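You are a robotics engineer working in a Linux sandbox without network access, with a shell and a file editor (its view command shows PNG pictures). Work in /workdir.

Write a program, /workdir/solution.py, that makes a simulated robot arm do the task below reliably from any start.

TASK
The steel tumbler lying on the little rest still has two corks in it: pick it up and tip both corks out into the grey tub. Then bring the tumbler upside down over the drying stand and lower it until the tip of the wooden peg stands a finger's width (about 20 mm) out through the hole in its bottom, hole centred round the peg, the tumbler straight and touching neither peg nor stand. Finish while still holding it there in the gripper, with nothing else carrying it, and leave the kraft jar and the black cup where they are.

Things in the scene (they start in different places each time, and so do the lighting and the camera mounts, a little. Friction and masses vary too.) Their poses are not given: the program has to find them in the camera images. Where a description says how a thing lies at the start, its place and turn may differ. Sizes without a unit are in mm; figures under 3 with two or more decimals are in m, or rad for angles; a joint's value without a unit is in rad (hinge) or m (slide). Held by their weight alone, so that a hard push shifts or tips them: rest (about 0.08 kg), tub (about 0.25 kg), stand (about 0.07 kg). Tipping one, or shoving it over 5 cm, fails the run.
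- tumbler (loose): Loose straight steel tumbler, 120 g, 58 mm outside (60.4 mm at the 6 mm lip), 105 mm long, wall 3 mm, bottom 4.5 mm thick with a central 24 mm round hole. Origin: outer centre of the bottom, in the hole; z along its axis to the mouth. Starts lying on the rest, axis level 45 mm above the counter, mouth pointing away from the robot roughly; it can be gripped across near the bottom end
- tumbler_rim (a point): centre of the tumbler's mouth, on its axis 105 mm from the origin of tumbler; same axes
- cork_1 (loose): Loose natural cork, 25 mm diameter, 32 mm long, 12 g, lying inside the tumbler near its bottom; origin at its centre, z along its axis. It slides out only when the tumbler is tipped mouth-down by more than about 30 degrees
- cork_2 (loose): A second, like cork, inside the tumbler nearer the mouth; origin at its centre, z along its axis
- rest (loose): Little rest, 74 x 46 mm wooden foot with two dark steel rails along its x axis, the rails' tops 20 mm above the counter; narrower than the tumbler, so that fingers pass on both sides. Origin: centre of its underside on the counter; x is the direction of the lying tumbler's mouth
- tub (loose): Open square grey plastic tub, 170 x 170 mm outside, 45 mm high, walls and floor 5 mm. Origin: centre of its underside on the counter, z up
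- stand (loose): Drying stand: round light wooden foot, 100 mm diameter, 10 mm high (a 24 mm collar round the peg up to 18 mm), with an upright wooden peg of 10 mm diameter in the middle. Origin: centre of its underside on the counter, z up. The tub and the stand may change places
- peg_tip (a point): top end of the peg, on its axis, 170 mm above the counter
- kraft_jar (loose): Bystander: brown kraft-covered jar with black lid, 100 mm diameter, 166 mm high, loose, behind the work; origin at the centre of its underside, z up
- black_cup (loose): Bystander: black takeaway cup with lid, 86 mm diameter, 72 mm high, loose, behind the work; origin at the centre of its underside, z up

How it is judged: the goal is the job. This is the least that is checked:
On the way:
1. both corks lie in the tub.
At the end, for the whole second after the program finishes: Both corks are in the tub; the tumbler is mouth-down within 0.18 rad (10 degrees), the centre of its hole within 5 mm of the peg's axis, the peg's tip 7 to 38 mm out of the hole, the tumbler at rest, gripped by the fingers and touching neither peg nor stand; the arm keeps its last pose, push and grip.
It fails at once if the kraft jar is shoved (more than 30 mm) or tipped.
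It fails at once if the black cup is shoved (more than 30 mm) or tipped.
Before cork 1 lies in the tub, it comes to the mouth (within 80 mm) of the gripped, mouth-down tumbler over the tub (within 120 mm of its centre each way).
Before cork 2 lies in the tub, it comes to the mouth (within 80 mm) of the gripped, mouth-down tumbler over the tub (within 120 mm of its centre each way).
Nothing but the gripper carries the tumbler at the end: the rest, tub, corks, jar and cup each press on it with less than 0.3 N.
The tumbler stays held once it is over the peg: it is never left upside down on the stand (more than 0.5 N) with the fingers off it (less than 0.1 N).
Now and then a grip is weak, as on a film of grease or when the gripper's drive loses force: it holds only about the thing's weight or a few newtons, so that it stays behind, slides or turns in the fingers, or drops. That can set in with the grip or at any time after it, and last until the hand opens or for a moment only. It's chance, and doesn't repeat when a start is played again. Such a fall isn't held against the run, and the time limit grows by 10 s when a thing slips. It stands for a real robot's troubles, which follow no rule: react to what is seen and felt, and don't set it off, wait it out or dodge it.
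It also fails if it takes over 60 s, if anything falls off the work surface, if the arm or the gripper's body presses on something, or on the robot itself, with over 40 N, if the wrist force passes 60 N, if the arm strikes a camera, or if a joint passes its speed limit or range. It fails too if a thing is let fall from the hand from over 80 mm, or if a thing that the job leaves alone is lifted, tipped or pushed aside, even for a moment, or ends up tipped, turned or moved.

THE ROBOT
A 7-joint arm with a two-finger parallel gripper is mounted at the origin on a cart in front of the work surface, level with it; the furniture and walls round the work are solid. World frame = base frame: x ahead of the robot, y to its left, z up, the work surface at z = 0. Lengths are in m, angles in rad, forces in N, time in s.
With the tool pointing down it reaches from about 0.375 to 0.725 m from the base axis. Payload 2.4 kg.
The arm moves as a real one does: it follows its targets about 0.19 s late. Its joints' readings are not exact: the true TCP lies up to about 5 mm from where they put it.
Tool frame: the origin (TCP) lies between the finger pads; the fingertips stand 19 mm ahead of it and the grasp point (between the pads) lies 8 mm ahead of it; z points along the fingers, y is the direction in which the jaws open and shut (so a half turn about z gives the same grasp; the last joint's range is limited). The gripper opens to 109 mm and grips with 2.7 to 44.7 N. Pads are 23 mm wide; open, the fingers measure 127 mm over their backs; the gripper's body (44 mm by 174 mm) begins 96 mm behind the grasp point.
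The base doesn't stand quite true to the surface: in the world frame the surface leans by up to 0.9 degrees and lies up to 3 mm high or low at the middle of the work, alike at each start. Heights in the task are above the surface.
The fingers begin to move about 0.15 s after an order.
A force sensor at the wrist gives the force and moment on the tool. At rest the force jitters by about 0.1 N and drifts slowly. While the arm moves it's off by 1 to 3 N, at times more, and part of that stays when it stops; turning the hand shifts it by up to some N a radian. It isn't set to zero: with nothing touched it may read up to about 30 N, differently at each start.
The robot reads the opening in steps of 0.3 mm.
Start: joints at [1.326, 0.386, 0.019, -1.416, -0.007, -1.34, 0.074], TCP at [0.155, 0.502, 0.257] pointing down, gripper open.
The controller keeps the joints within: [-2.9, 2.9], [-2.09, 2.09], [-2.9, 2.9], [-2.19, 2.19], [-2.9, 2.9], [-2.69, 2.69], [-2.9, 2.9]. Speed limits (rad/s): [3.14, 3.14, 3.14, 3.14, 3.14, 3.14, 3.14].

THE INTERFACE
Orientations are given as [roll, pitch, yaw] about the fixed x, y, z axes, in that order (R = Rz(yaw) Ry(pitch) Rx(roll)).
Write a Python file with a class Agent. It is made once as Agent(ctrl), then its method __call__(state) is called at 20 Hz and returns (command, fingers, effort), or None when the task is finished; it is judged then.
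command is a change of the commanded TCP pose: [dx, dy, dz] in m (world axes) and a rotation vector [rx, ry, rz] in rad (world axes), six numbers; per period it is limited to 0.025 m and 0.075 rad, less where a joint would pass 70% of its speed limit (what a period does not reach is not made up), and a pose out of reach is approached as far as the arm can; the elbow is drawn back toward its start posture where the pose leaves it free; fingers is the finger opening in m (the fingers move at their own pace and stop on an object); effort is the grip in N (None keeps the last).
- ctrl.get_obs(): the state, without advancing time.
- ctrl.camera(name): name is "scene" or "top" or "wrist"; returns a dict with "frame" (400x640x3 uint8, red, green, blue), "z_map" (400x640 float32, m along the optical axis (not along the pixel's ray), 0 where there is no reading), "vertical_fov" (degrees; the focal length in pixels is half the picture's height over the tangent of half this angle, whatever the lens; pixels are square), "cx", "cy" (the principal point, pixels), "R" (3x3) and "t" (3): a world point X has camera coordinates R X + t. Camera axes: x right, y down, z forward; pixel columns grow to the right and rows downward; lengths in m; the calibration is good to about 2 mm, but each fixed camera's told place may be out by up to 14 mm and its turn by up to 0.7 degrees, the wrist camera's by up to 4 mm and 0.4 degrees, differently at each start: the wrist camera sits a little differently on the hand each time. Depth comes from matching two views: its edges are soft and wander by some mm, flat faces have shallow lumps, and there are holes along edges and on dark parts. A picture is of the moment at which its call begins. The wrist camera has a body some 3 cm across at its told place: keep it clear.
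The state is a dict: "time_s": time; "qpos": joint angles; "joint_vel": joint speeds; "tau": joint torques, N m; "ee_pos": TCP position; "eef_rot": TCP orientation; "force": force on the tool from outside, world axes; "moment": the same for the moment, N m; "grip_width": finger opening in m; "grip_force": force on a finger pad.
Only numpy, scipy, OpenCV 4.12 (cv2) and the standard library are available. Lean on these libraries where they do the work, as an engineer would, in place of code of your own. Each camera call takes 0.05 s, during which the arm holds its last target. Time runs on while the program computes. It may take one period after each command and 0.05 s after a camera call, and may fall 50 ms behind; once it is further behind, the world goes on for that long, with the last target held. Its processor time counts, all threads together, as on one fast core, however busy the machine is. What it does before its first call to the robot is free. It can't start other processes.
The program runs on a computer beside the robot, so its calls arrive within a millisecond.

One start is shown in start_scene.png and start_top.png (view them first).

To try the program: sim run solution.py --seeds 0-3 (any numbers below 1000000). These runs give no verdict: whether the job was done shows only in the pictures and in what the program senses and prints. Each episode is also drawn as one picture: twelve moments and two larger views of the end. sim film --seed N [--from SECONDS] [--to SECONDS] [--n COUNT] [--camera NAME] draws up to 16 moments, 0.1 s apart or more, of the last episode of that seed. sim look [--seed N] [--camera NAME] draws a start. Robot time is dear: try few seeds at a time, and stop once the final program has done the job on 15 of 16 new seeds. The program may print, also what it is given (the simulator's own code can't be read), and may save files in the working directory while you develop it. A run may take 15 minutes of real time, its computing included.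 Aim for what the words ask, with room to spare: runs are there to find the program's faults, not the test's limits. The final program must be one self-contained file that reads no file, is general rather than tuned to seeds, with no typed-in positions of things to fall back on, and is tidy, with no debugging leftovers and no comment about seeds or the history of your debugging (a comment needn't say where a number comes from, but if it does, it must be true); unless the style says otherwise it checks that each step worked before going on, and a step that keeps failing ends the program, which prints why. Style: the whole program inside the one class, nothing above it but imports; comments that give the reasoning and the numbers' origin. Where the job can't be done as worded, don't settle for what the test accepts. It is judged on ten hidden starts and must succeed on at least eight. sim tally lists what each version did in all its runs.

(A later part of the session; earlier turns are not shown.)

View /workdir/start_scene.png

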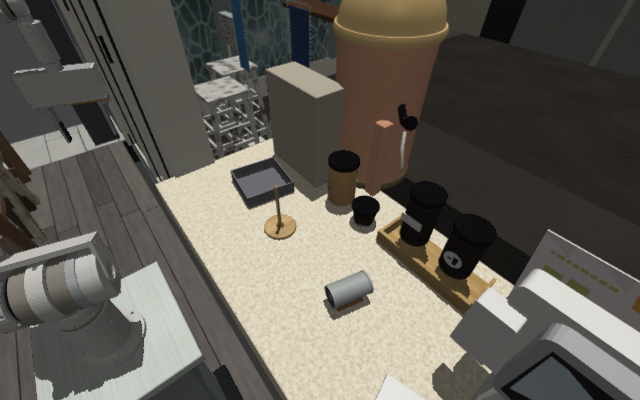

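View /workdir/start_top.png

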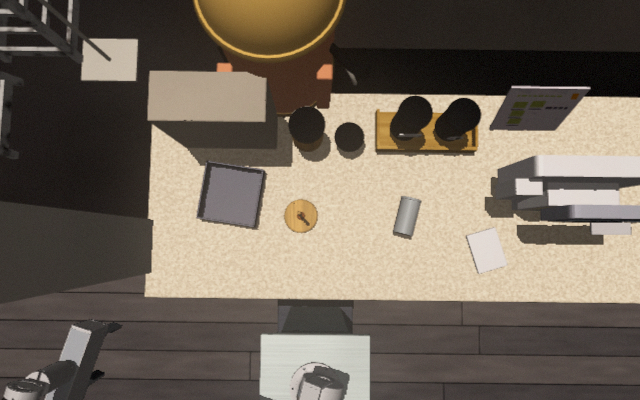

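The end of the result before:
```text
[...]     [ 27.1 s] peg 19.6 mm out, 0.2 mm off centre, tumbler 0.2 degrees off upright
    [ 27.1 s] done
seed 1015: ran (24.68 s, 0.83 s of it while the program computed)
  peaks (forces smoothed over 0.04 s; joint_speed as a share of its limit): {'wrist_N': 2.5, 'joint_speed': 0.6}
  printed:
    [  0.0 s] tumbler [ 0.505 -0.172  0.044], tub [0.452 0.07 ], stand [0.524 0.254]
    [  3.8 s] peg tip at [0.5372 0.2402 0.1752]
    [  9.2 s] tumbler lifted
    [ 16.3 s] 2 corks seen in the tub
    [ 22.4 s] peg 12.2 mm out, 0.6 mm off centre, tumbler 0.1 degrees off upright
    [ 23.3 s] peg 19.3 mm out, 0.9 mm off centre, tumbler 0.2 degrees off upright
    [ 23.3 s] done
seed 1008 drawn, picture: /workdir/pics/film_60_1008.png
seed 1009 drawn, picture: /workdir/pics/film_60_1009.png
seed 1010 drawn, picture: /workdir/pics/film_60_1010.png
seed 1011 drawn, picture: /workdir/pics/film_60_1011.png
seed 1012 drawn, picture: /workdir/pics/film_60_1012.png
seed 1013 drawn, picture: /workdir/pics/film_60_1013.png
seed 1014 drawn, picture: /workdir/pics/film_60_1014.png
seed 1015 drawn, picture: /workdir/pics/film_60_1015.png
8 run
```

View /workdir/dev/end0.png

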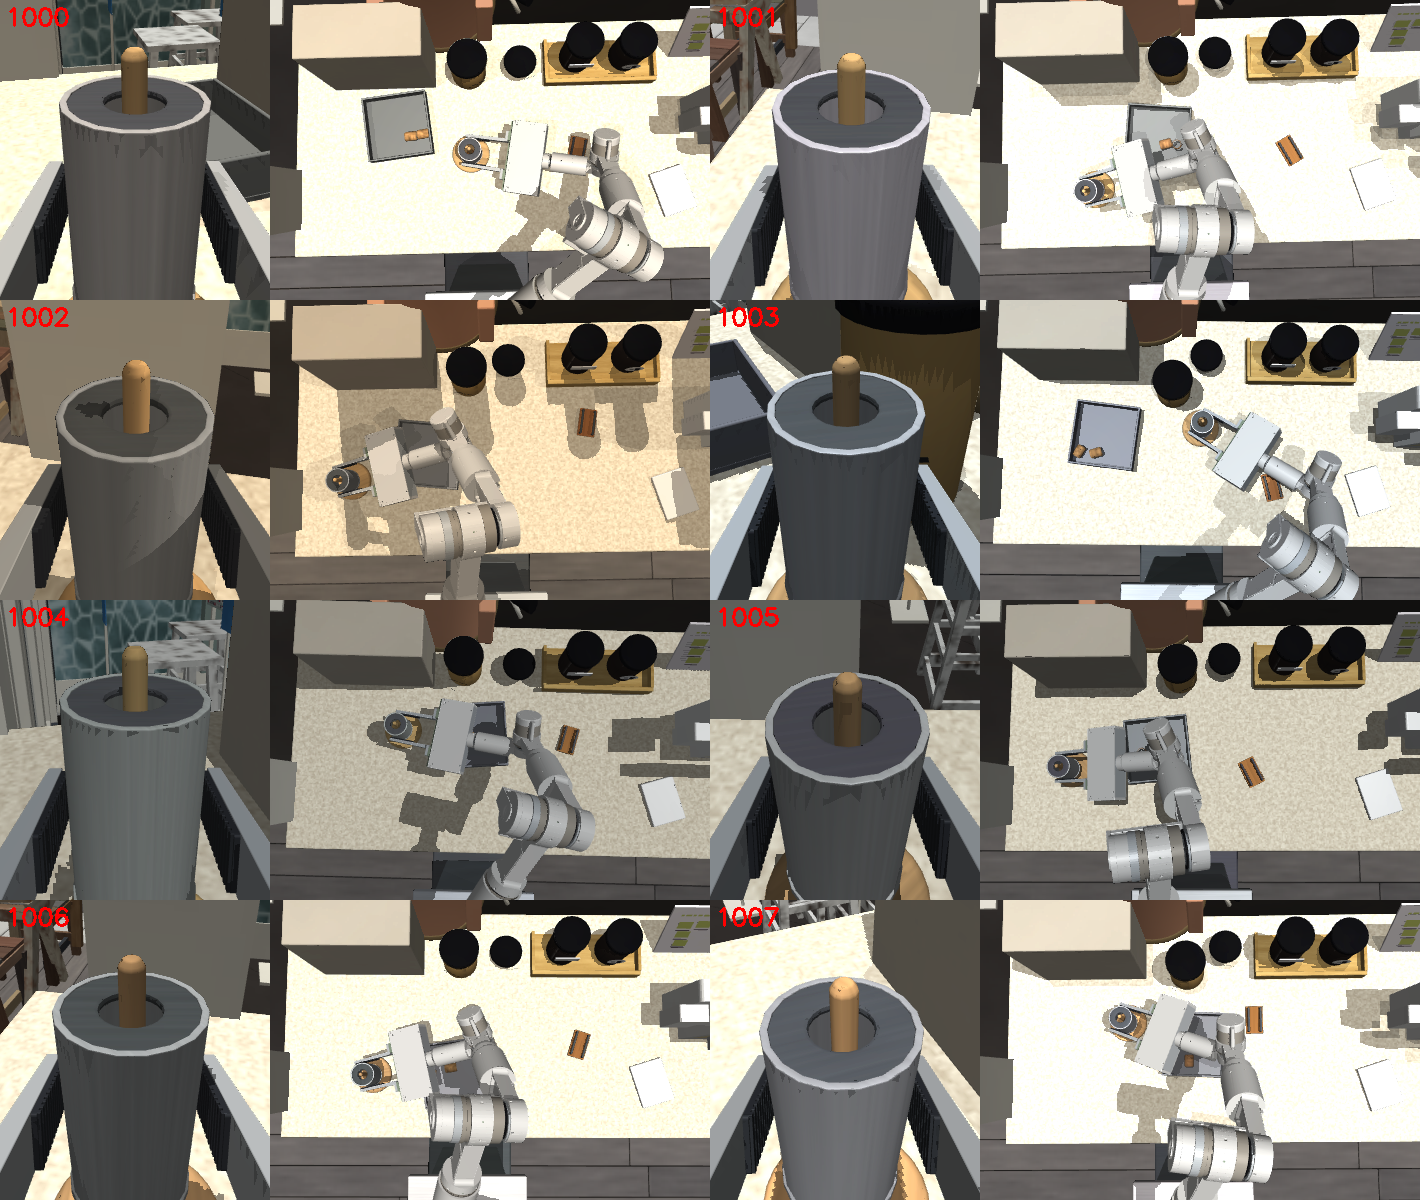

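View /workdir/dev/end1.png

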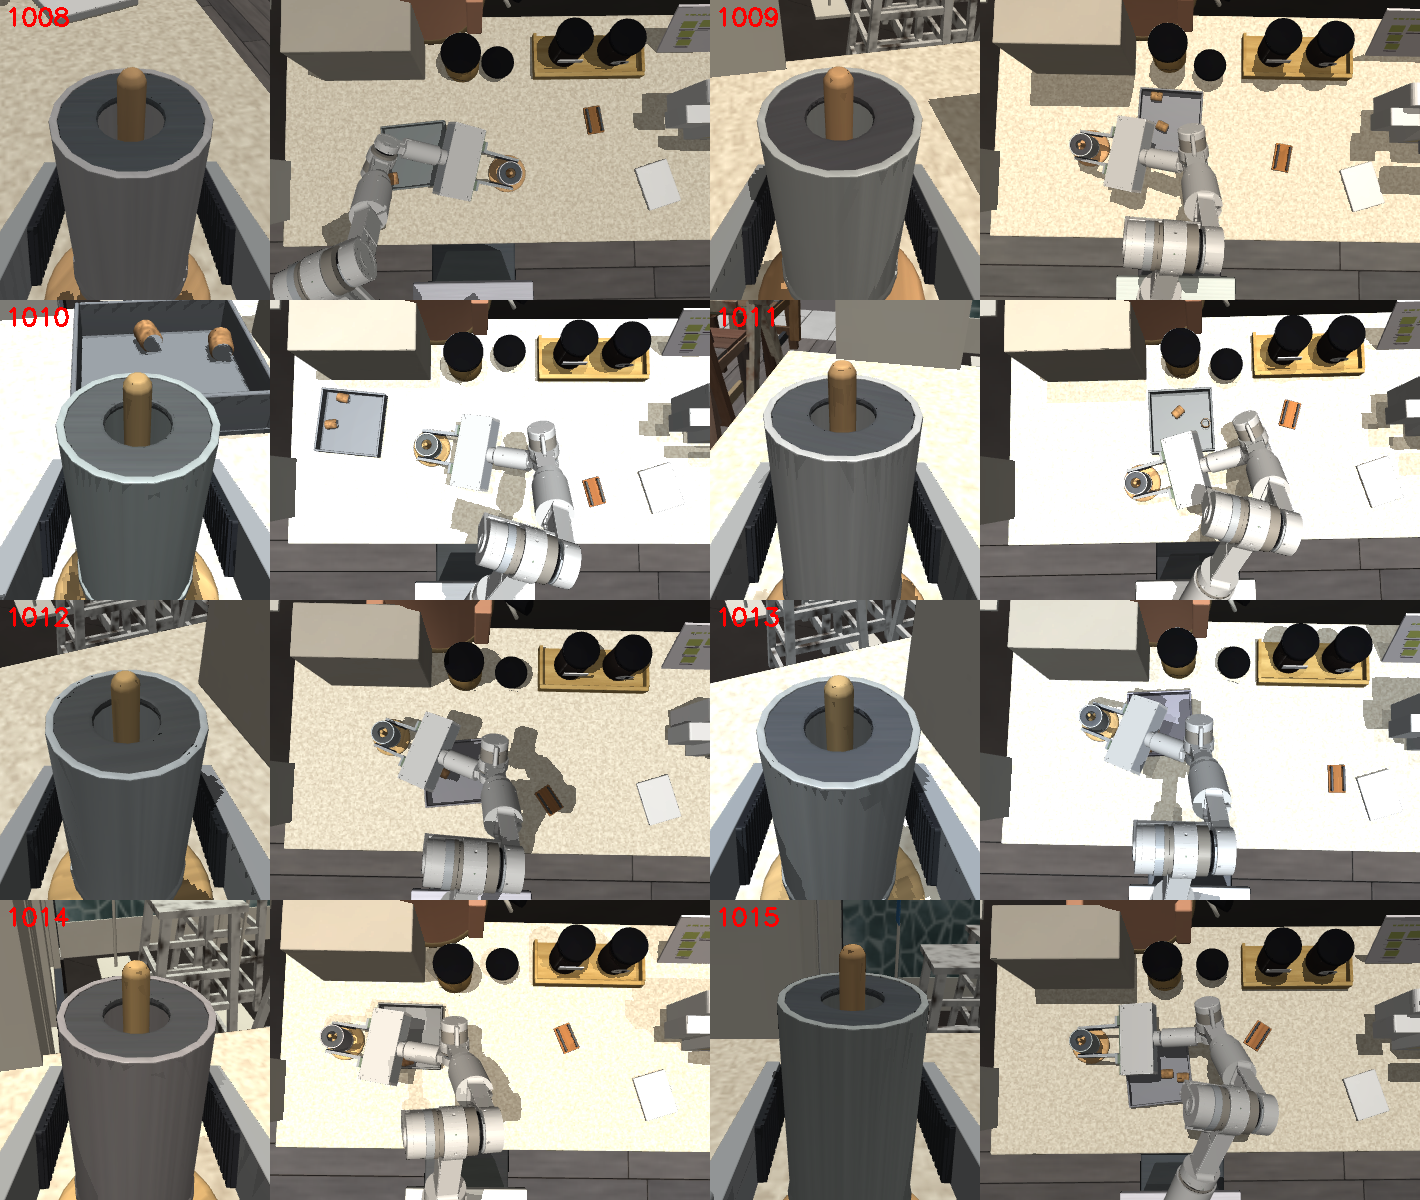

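```bash
cd /workdir; python3 - <<'E'
import subprocess,cv2,numpy as np,glob
T=dict(zip(range(1000,1016),[24.3,20.9,29.1,20,19.8,18.3,22.7,21.2,17.6,19.3,23.9,16.2,17.2,20.4,19.4,16.3]))
def film(s,a,b,c):
    o=subprocess.run(f'sim film --seed {s} --from {a} --to {b} --n 2 --camera {c}',shell=True,capture_output=True,text=True).stdout
    return cv2.imread(o.split()[-1])
ims=[]
for s,t in T.items():
    w=film(s,t-.1,t,'wrist');p=film(s,0,60,'top')
    if s==1000: print(w.shape,p.shape)
    h=w.shape[0];wd=h*4//3
    im=np.hstack([w[:,:wd],p[:,:2*wd]]);im=cv2.resize(im,(900,225));cv2.putText(im,str(s),(5,215),0,.7,(0,0,255),2);ims.append(im)
cv2.imwrite('dev/v.png',np.vstack([np.hstack(ims[i:i+2]) for i in range(0,16,2)]))
E
sim tally | tail -40
```

View /workdir/dev/v.png

```text
(450, 1200, 3) (450, 1200, 3)
versions 1-10: 33 runs
version 11, dev/forced_behind.py: 1 runs, on seeds 10; peak wrist force 8 N, highest fall 30 mm, largest shift of a thing to be left alone 1 mm
version 12, dev/forced_dropempty.py: 1 runs, on seeds 11; peak wrist force 2 N, highest fall 209 mm, largest shift of a thing to be left alone 1 mm
version 13, dev/forced_weak.py: 1 runs, on seeds 9; peak wrist force 3 N, highest fall 27 mm, largest shift of a thing to be left alone 1 mm
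version 14, dev/forced_droppeg.py: 1 runs, on seeds 12; peak wrist force 2 N, highest fall 28 mm, largest shift of a thing to be left alone 0 mm
version 15, dev/forced_droptub.py: 1 runs, on seeds 5; peak wrist force 2 N, highest fall 30 mm, largest shift of a thing to be left alone 1 mm
version 16, dev/forced_droppeg2.py: 1 runs, on seeds 3; peak wrist force 3 N, highest fall 80 mm, largest shift of a thing to be left alone 0 mm
version 17, dev/forced_droppeg.py: 1 runs, on seeds 12; peak wrist force 2 N, highest fall 28 mm, largest shift of a thing to be left alone 0 mm
version 18, dev/forced_droppour.py: 1 runs, on seeds 2; peak wrist force 3 N, highest fall 25 mm, largest shift of a thing to be left alone 1 mm
version 19, dev/forced_droptub.py: 1 runs, on seeds 5; peak wrist force 2 N, highest fall 24 mm, largest shift of a thing to be left alone 1 mm
version 20, dev/forced_slide.py: 1 runs, on seeds 14; peak wrist force 4 N, highest fall 26 mm, largest shift of a thing to be left alone 0 mm
version 21, dev/forced_grease.py: 1 runs, on seeds 8; peak wrist force 3 N, highest fall 20 mm, largest shift of a thing to be left alone 0 mm
version 22, solution.py as it stands: 16 runs, on seeds 1000-1015; peak wrist force 5 N, highest fall 100 mm, largest shift of a thing to be left alone 2 mm
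```

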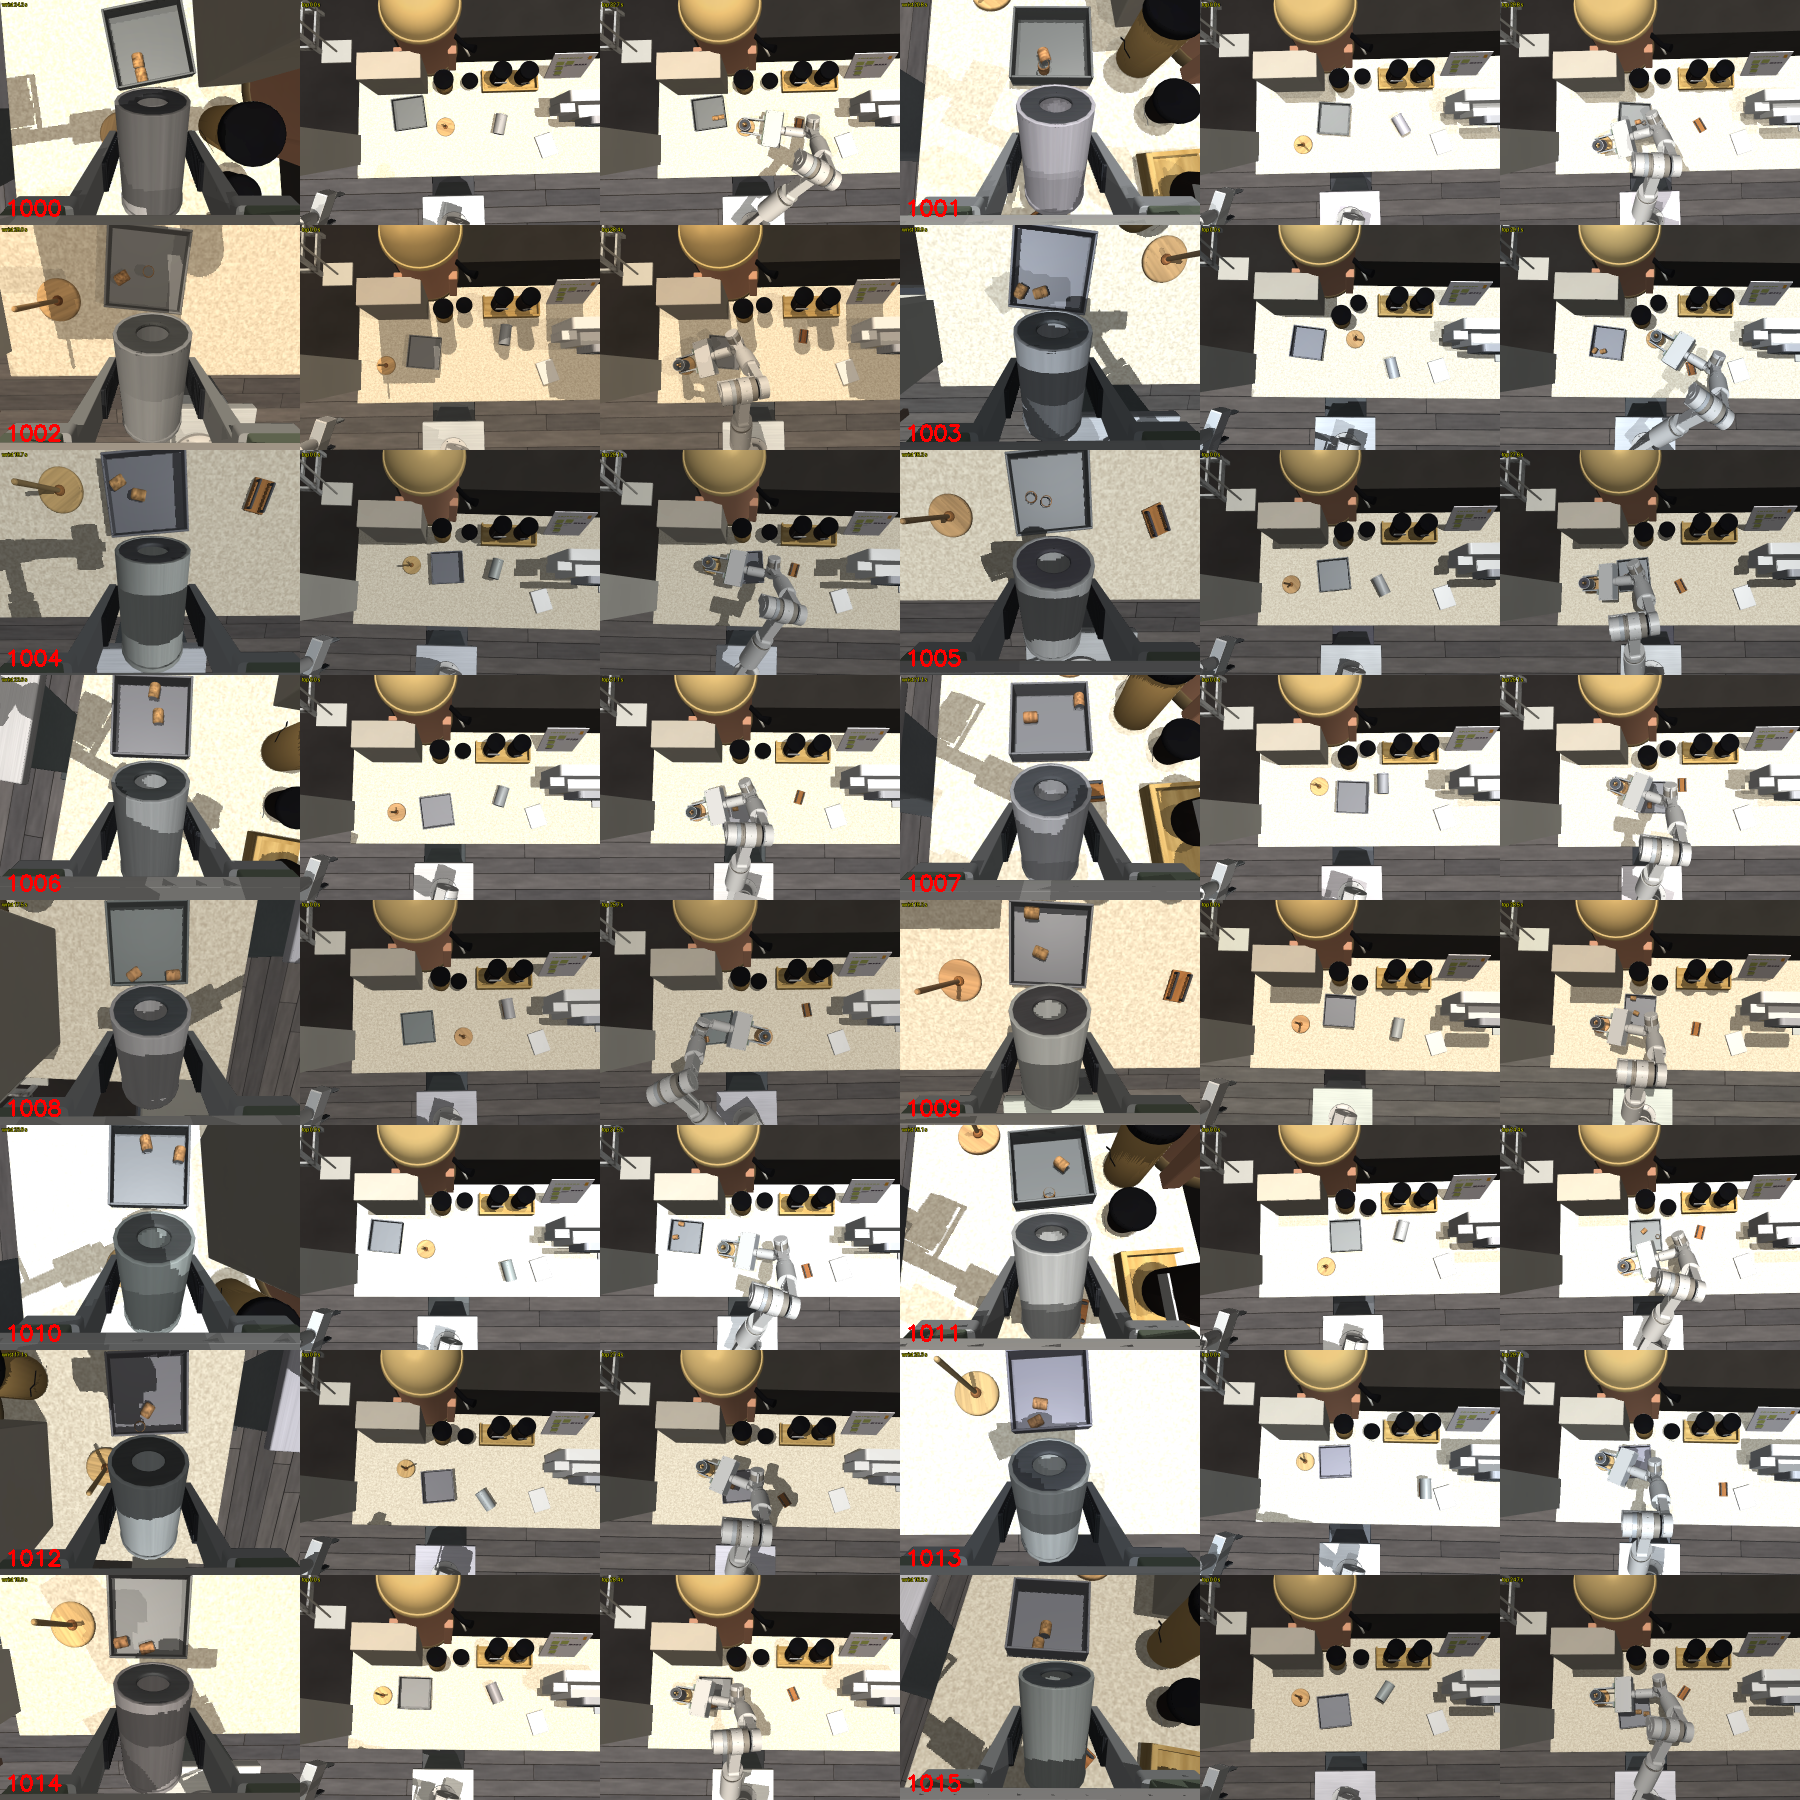

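```bash
cd /workdir; sim tally solution.py; for f in dev/try.py; do sim tally $f; done; sim film --seed 1002 --from 13.8 --to 18.3 --n 16 --camera wrist; sim film --seed 1002 --from 13.8 --to 18.3 --n 16 --camera scene
```

```text
versions 1-10: 33 runs
version 11, dev/forced_behind.py: 1 runs, on seeds 10; peak wrist force 8 N, highest fall 30 mm, largest shift of a thing to be left alone 1 mm
version 12, dev/forced_dropempty.py: 1 runs, on seeds 11; peak wrist force 2 N, highest fall 209 mm, largest shift of a thing to be left alone 1 mm
version 13, dev/forced_weak.py: 1 runs, on seeds 9; peak wrist force 3 N, highest fall 27 mm, largest shift of a thing to be left alone 1 mm
version 14, dev/forced_droppeg.py: 1 runs, on seeds 12; peak wrist force 2 N, highest fall 28 mm, largest shift of a thing to be left alone 0 mm
version 15, dev/forced_droptub.py: 1 runs, on seeds 5; peak wrist force 2 N, highest fall 30 mm, largest shift of a thing to be left alone 1 mm
version 16, dev/forced_droppeg2.py: 1 runs, on seeds 3; peak wrist force 3 N, highest fall 80 mm, largest shift of a thing to be left alone 0 mm
version 17, dev/forced_droppeg.py: 1 runs, on seeds 12; peak wrist force 2 N, highest fall 28 mm, largest shift of a thing to be left alone 0 mm
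version 18, dev/forced_droppour.py: 1 runs, on seeds 2; peak wrist force 3 N, highest fall 25 mm, largest shift of a thing to be left alone 1 mm
version 19, dev/forced_droptub.py: 1 runs, on seeds 5; peak wrist force 2 N, highest fall 24 mm, largest shift of a thing to be left alone 1 mm
version 20, dev/forced_slide.py: 1 runs, on seeds 14; peak wrist force 4 N, highest fall 26 mm, largest shift of a thing to be left alone 0 mm
version 21, dev/forced_grease.py: 1 runs, on seeds 8; peak wrist force 3 N, highest fall 20 mm, largest shift of a thing to be left alone 0 mm
version 22, solution.py as it stands: 16 runs, on seeds 1000-1015; peak wrist force 5 N, highest fall 100 mm, largest shift of a thing to be left alone 2 mm
versions 1-10: 33 runs
version 11, dev/forced_behind.py: 1 runs, on seeds 10; peak wrist force 8 N, highest fall 30 mm, largest shift of a thing to be left alone 1 mm
version 12, dev/forced_dropempty.py: 1 runs, on seeds 11; peak wrist force 2 N, highest fall 209 mm, largest shift of a thing to be left alone 1 mm
version 13, dev/forced_weak.py: 1 runs, on seeds 9; peak wrist force 3 N, highest fall 27 mm, largest shift of a thing to be left alone 1 mm
version 14, dev/forced_droppeg.py: 1 runs, on seeds 12; peak wrist force 2 N, highest fall 28 mm, largest shift of a thing to be left alone 0 mm
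version 15, dev/forced_droptub.py: 1 runs, on seeds 5; peak wrist force 2 N, highest fall 30 mm, largest shift of a thing to be left alone 1 mm
version 16, dev/forced_droppeg2.py: 1 runs, on seeds 3; peak wrist force 3 N, highest fall 80 mm, largest shift of a thing to be left alone 0 mm
version 17, dev/forced_droppeg.py: 1 runs, on seeds 12; peak wrist force 2 N, highest fall 28 mm, largest shift of a thing to be left alone 0 mm
version 18, dev/forced_droppour.py: 1 runs, on seeds 2; peak wrist force 3 N, highest fall 25 mm, largest shift of a thing to be left alone 1 mm
version 19, dev/forced_droptub.py: 1 runs, on seeds 5; peak wrist force 2 N, highest fall 24 mm, largest shift of a thing to be left alone 1 mm
version 20, dev/forced_slide.py: 1 runs, on seeds 14; peak wrist force 4 N, highest fall 26 mm, largest shift of a thing to be left alone 0 mm
version 21, dev/forced_grease.py: 1 runs, on seeds 8; peak wrist force 3 N, highest fall 20 mm, largest shift of a thing to be left alone 0 mm
version 22, solution.py: 16 runs, on seeds 1000-1015; peak wrist force 5 N, highest fall 100 mm, largest shift of a thing to be left alone 2 mm
picture: /workdir/pics/part_34_1002.png
picture: /workdir/pics/part_35_1002.png
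```

View /workdir/pics/part_34_1002.png

View /workdir/pics/part_35_1002.png

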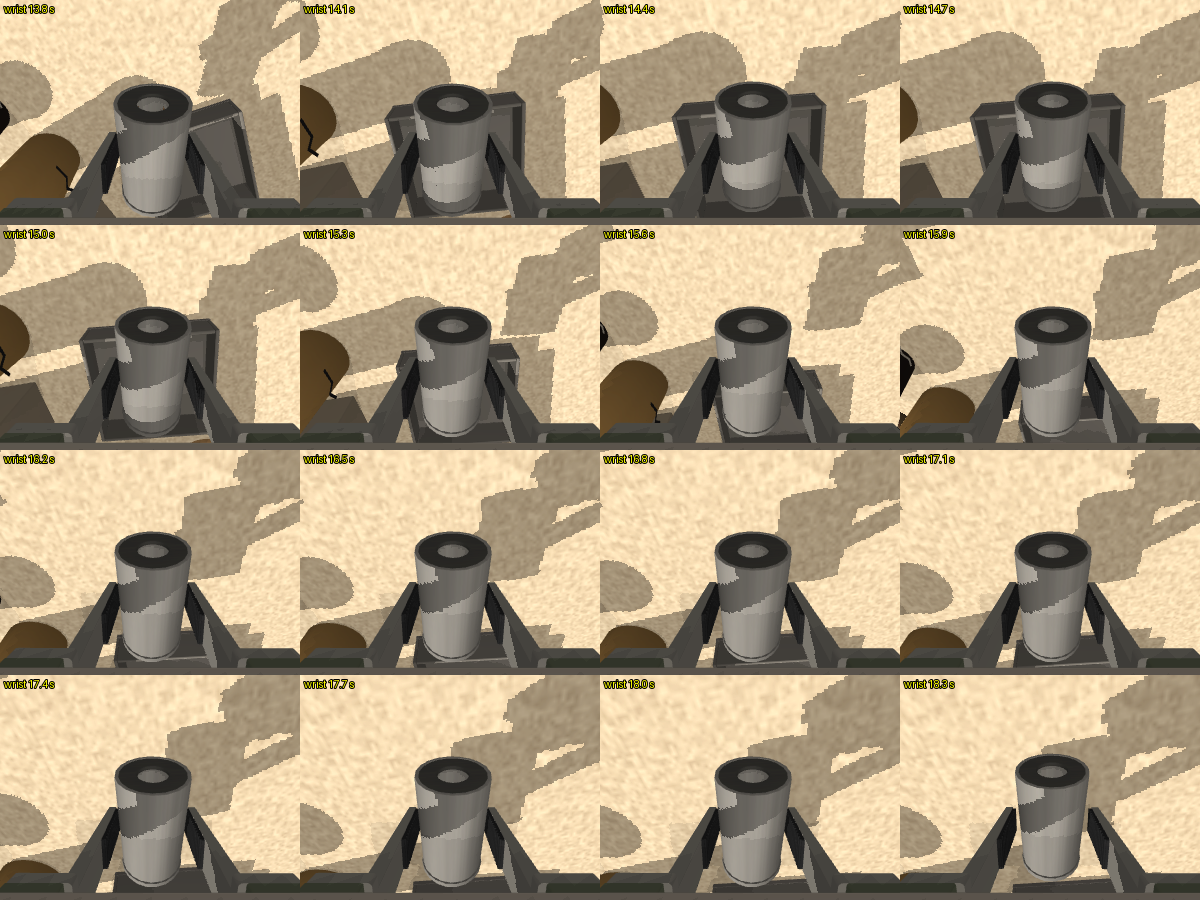

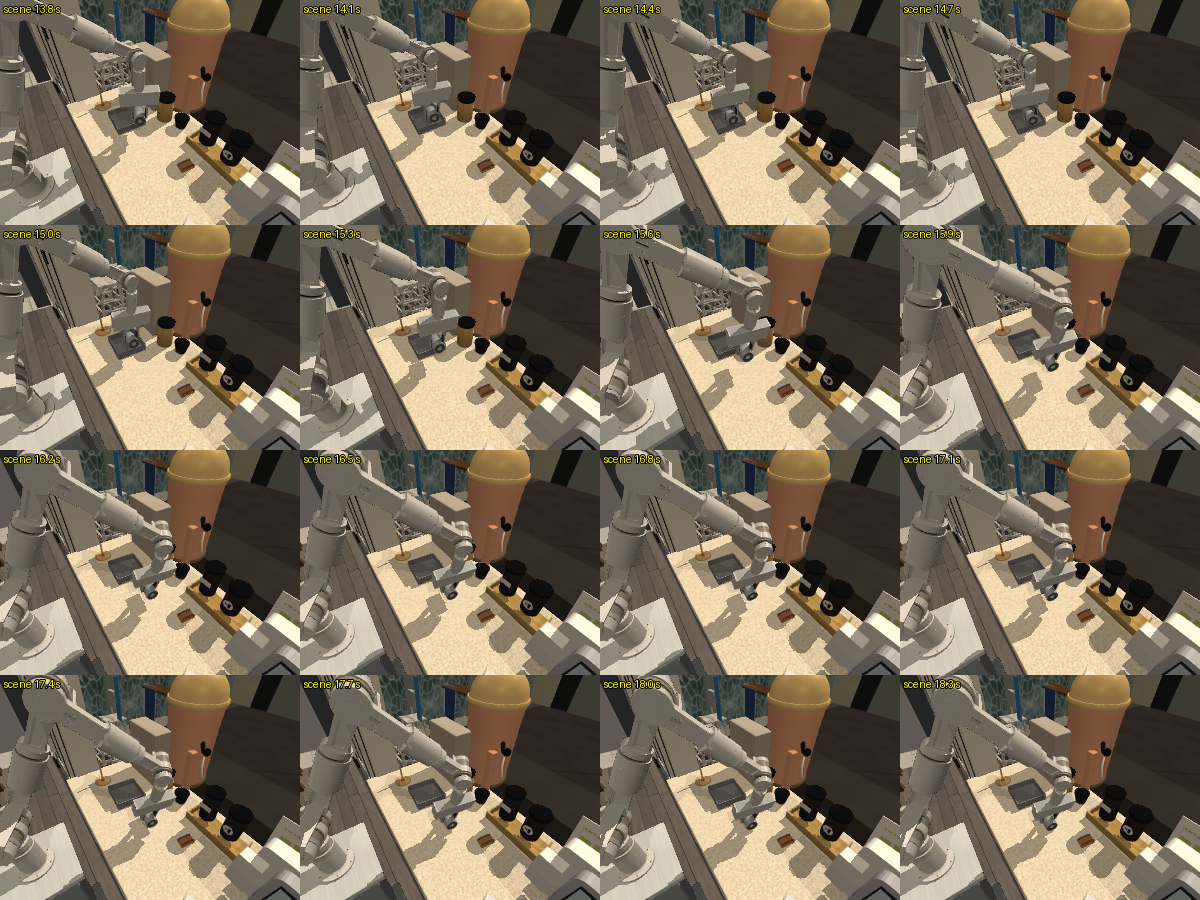

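```bash
cd /workdir; cat > dev/pours.py <<'E'
import subprocess,cv2,numpy as np,sys
from concurrent.futures import ThreadPoolExecutor
T=dict(zip(range(1000,1016),[24.3,20.9,29.1,20,19.8,18.3,22.7,21.2,17.6,19.3,23.9,16.2,17.2,20.4,19.4,16.3]))
def film(s,a,b,c,n):
    o=subprocess.run(f'sim film --seed {s} --from {a} --to {b} --n {n} --camera {c}',shell=True,capture_output=True,text=True).stdout
    im=cv2.imread(o.split()[-1]);return [im[i//4*225:i//4*225+225,i%4*300:i%4*300+300] for i in range(n)]
rows=[]
for s,t in T.items():
    f=film(s,t-6.5,t-.5,'scene',16)
    r=np.hstack([cv2.resize(x[70:150,85:165],(120,120)) for x in f]);cv2.putText(r,str(s),(2,115),0,.5,(0,0,255),2);rows.append(r)
cv2.imwrite('dev/v.png',np.vstack(rows))
E
python3 dev/pours.py
```

View /workdir/dev/v.png

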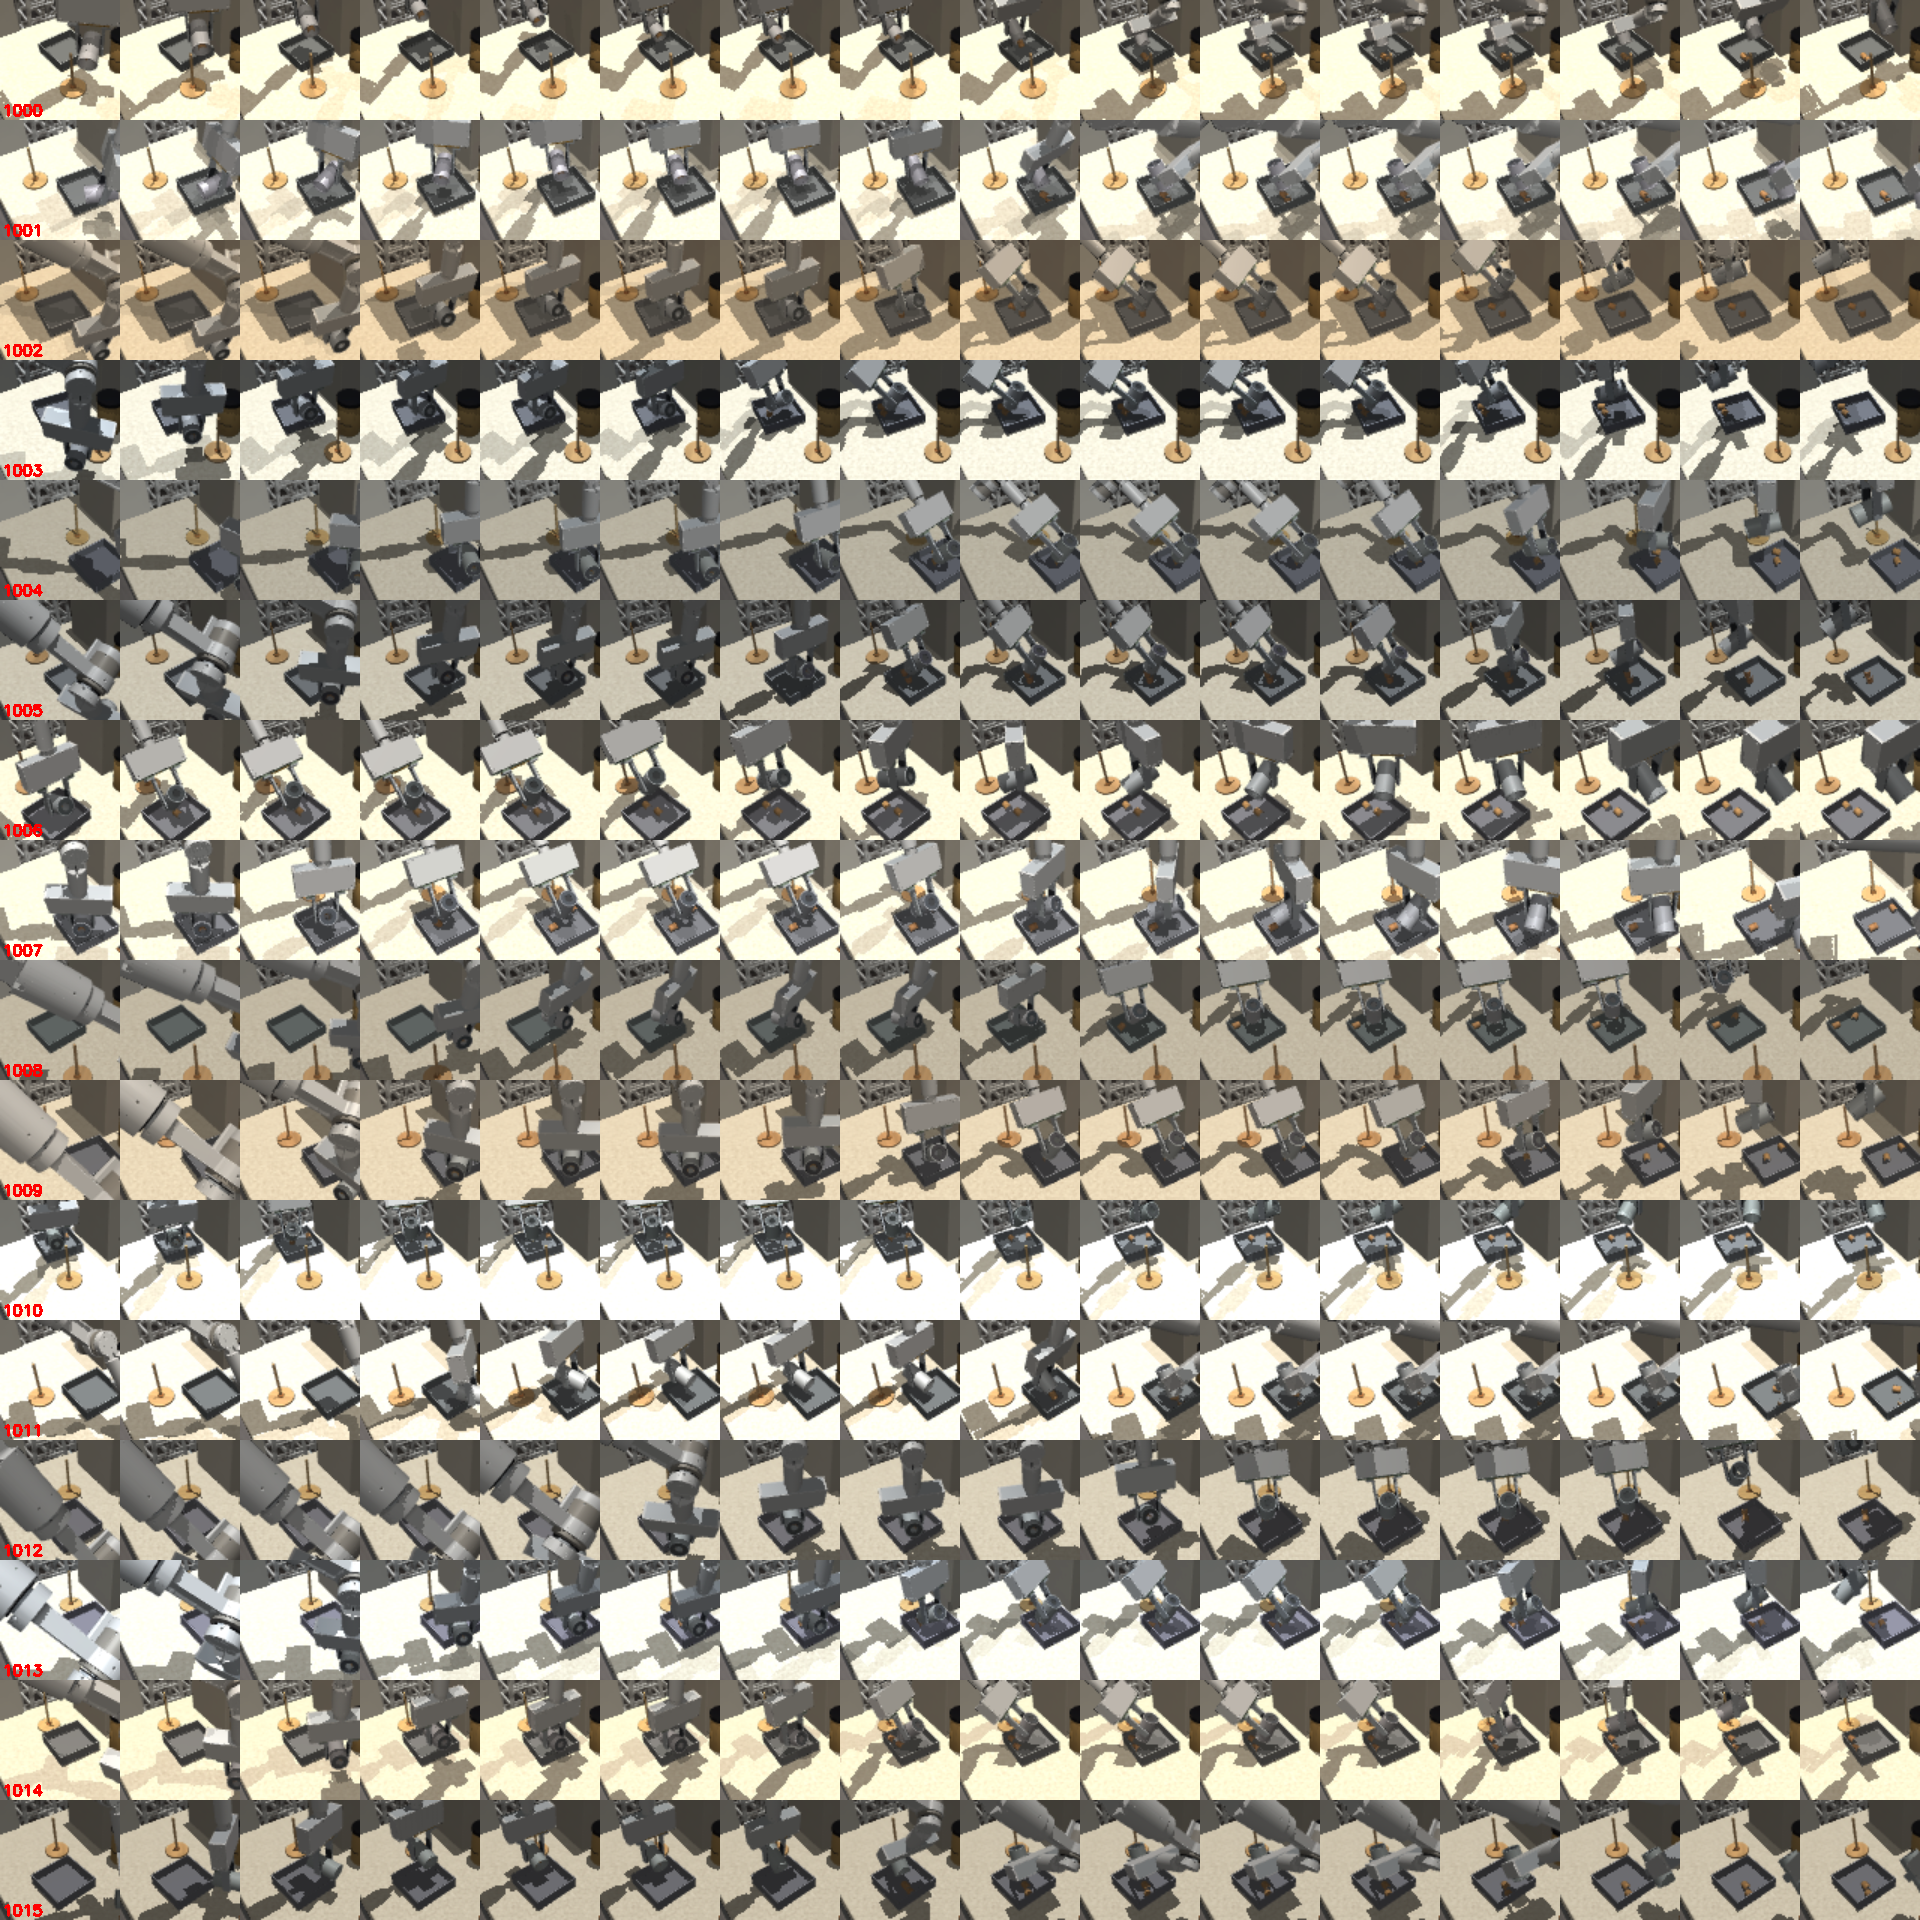

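```bash
cd /workdir; cat > dev/pours2.py <<'E'
import subprocess,cv2,numpy as np
T=dict(zip(range(1000,1016),[24.3,20.9,29.1,20,19.8,18.3,22.7,21.2,17.6,19.3,23.9,16.2,17.2,20.4,19.4,16.3]))
I=[12,12,11,11,11,11,4,6,12,11,6,12,12,11,11,11]
def film(s,a,b,c):
    o=subprocess.run(f'sim film --seed {s} --from {a} --to {b} --n 2 --camera {c}',shell=True,capture_output=True,text=True).stdout
    im=cv2.imread(o.split()[-1]);return [im[:,:600],im[:,600:]]
rows=[]
for (s,t),i in zip(T.items(),I):
    a=t-6.5+.4*i
    f=film(s,a,a+.5,'scene')+film(s,a+.9,a+1.4,'scene')
    r=np.hstack([cv2.resize(x[160:295,185:340],(240,209),interpolation=cv2.INTER_CUBIC) for x in f]);r=(255*(r/255)**.65).astype('u1');cv2.putText(r,str(s),(2,200),0,.6,(0,0,255),2);rows.append(r)
cv2.imwrite('dev/v.png',np.vstack([np.hstack(rows[i:i+2]) for i in range(0,16,2)]))
E
python3 dev/pours2.py
```

View /workdir/dev/v.png

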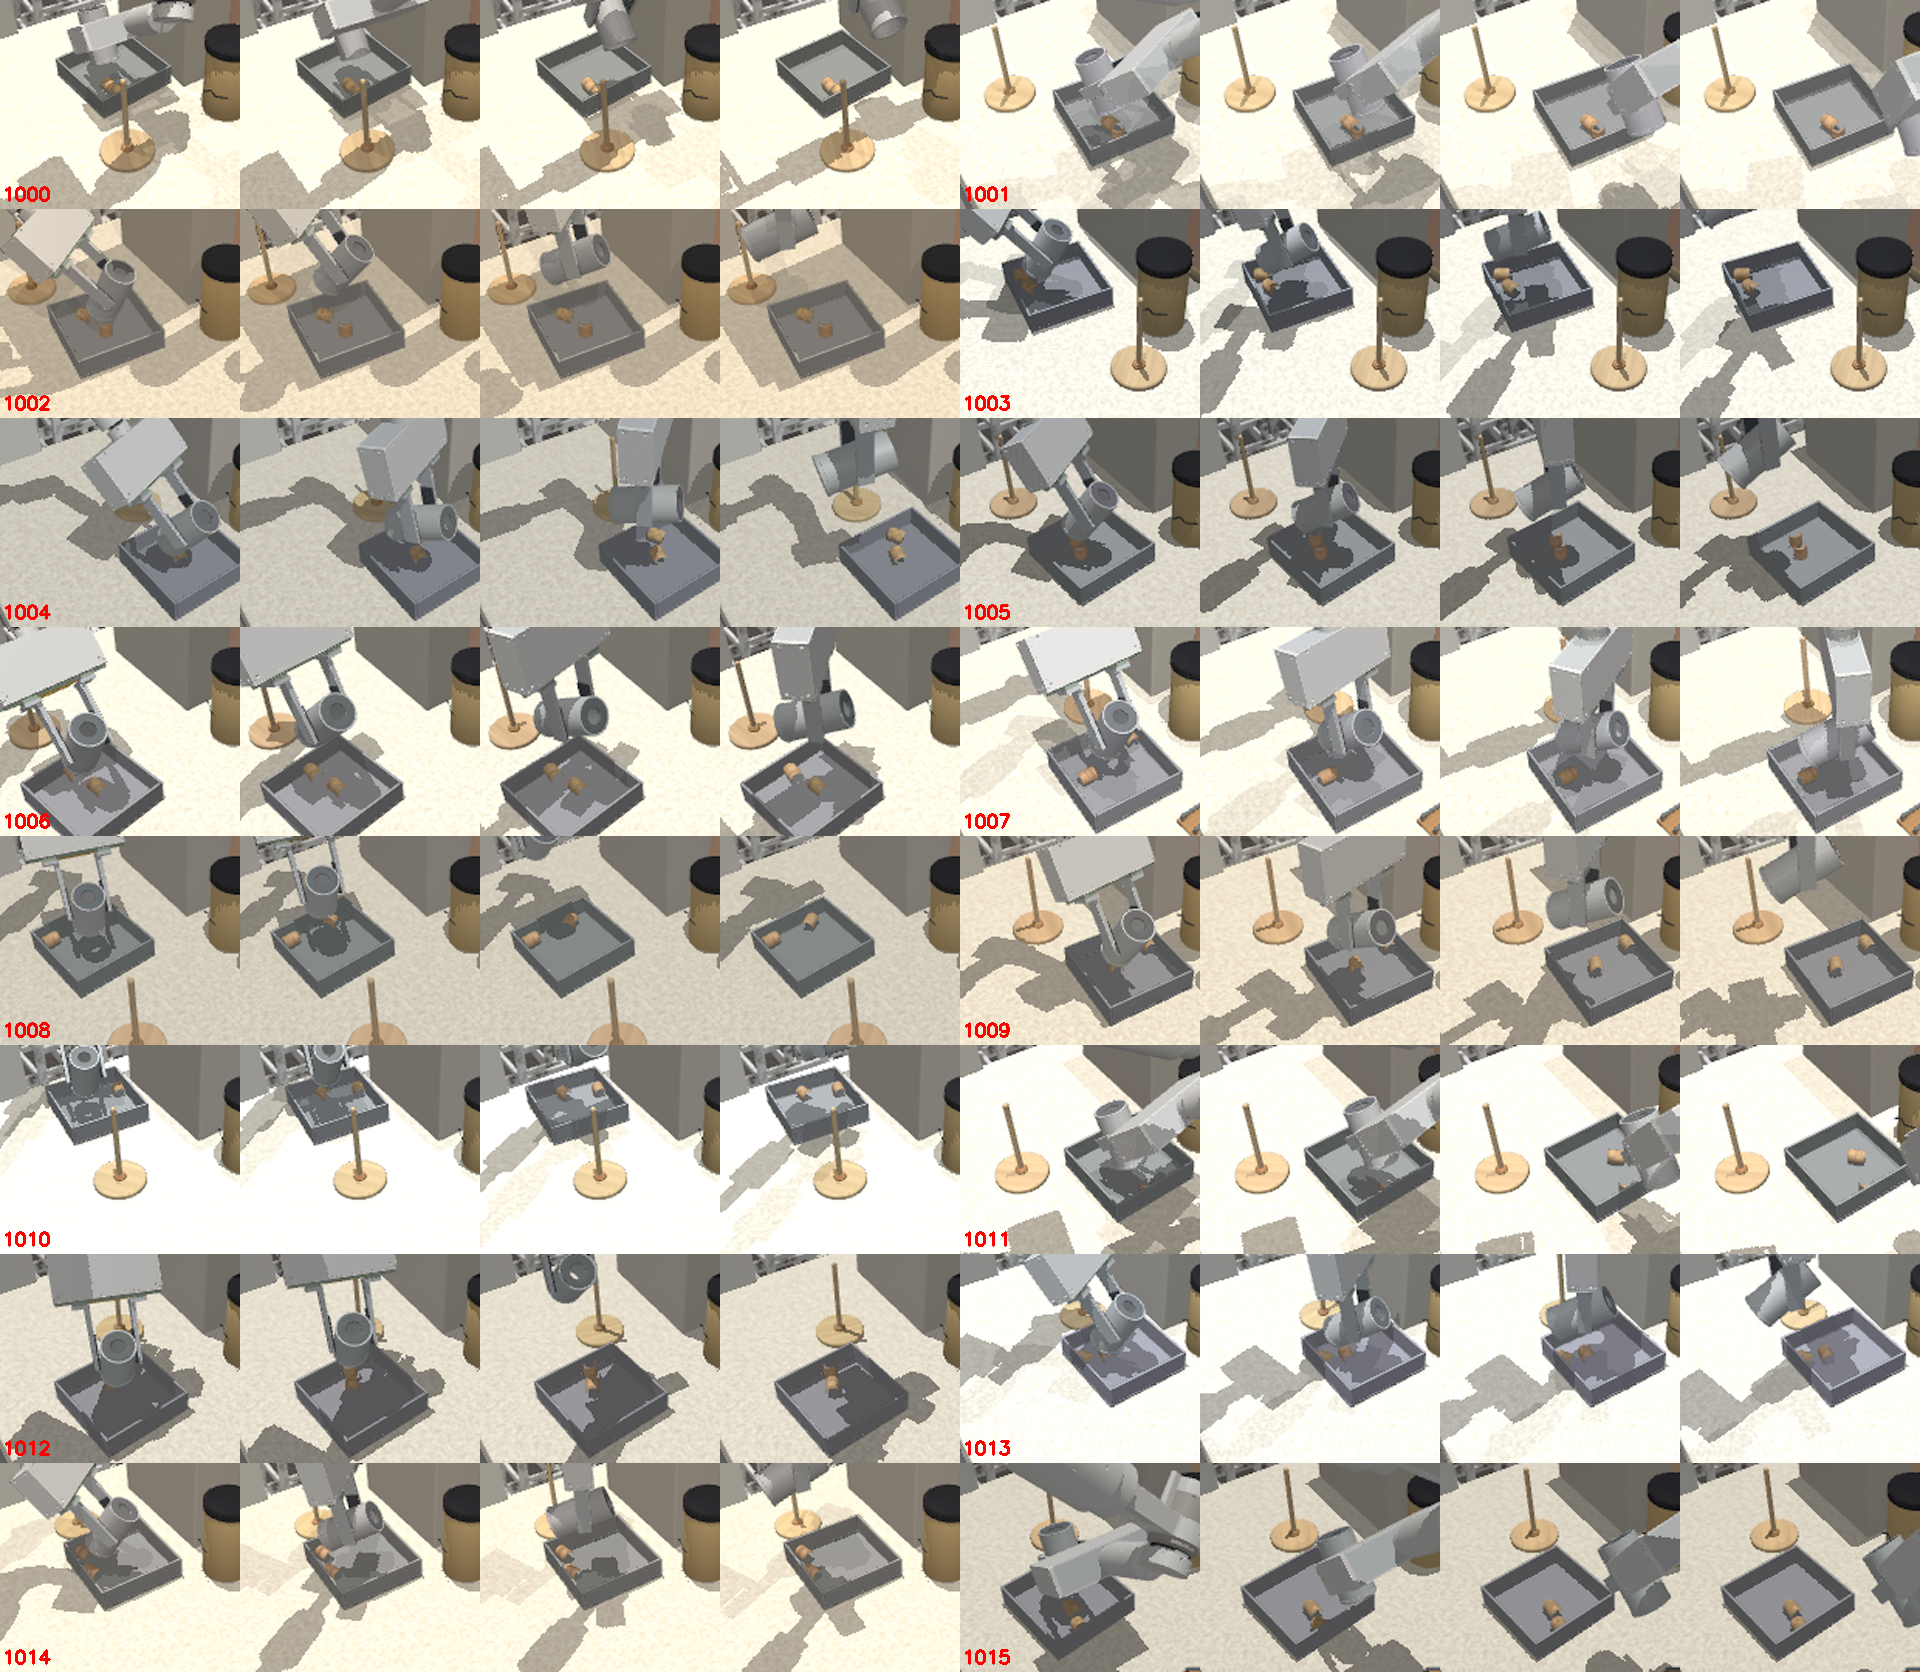

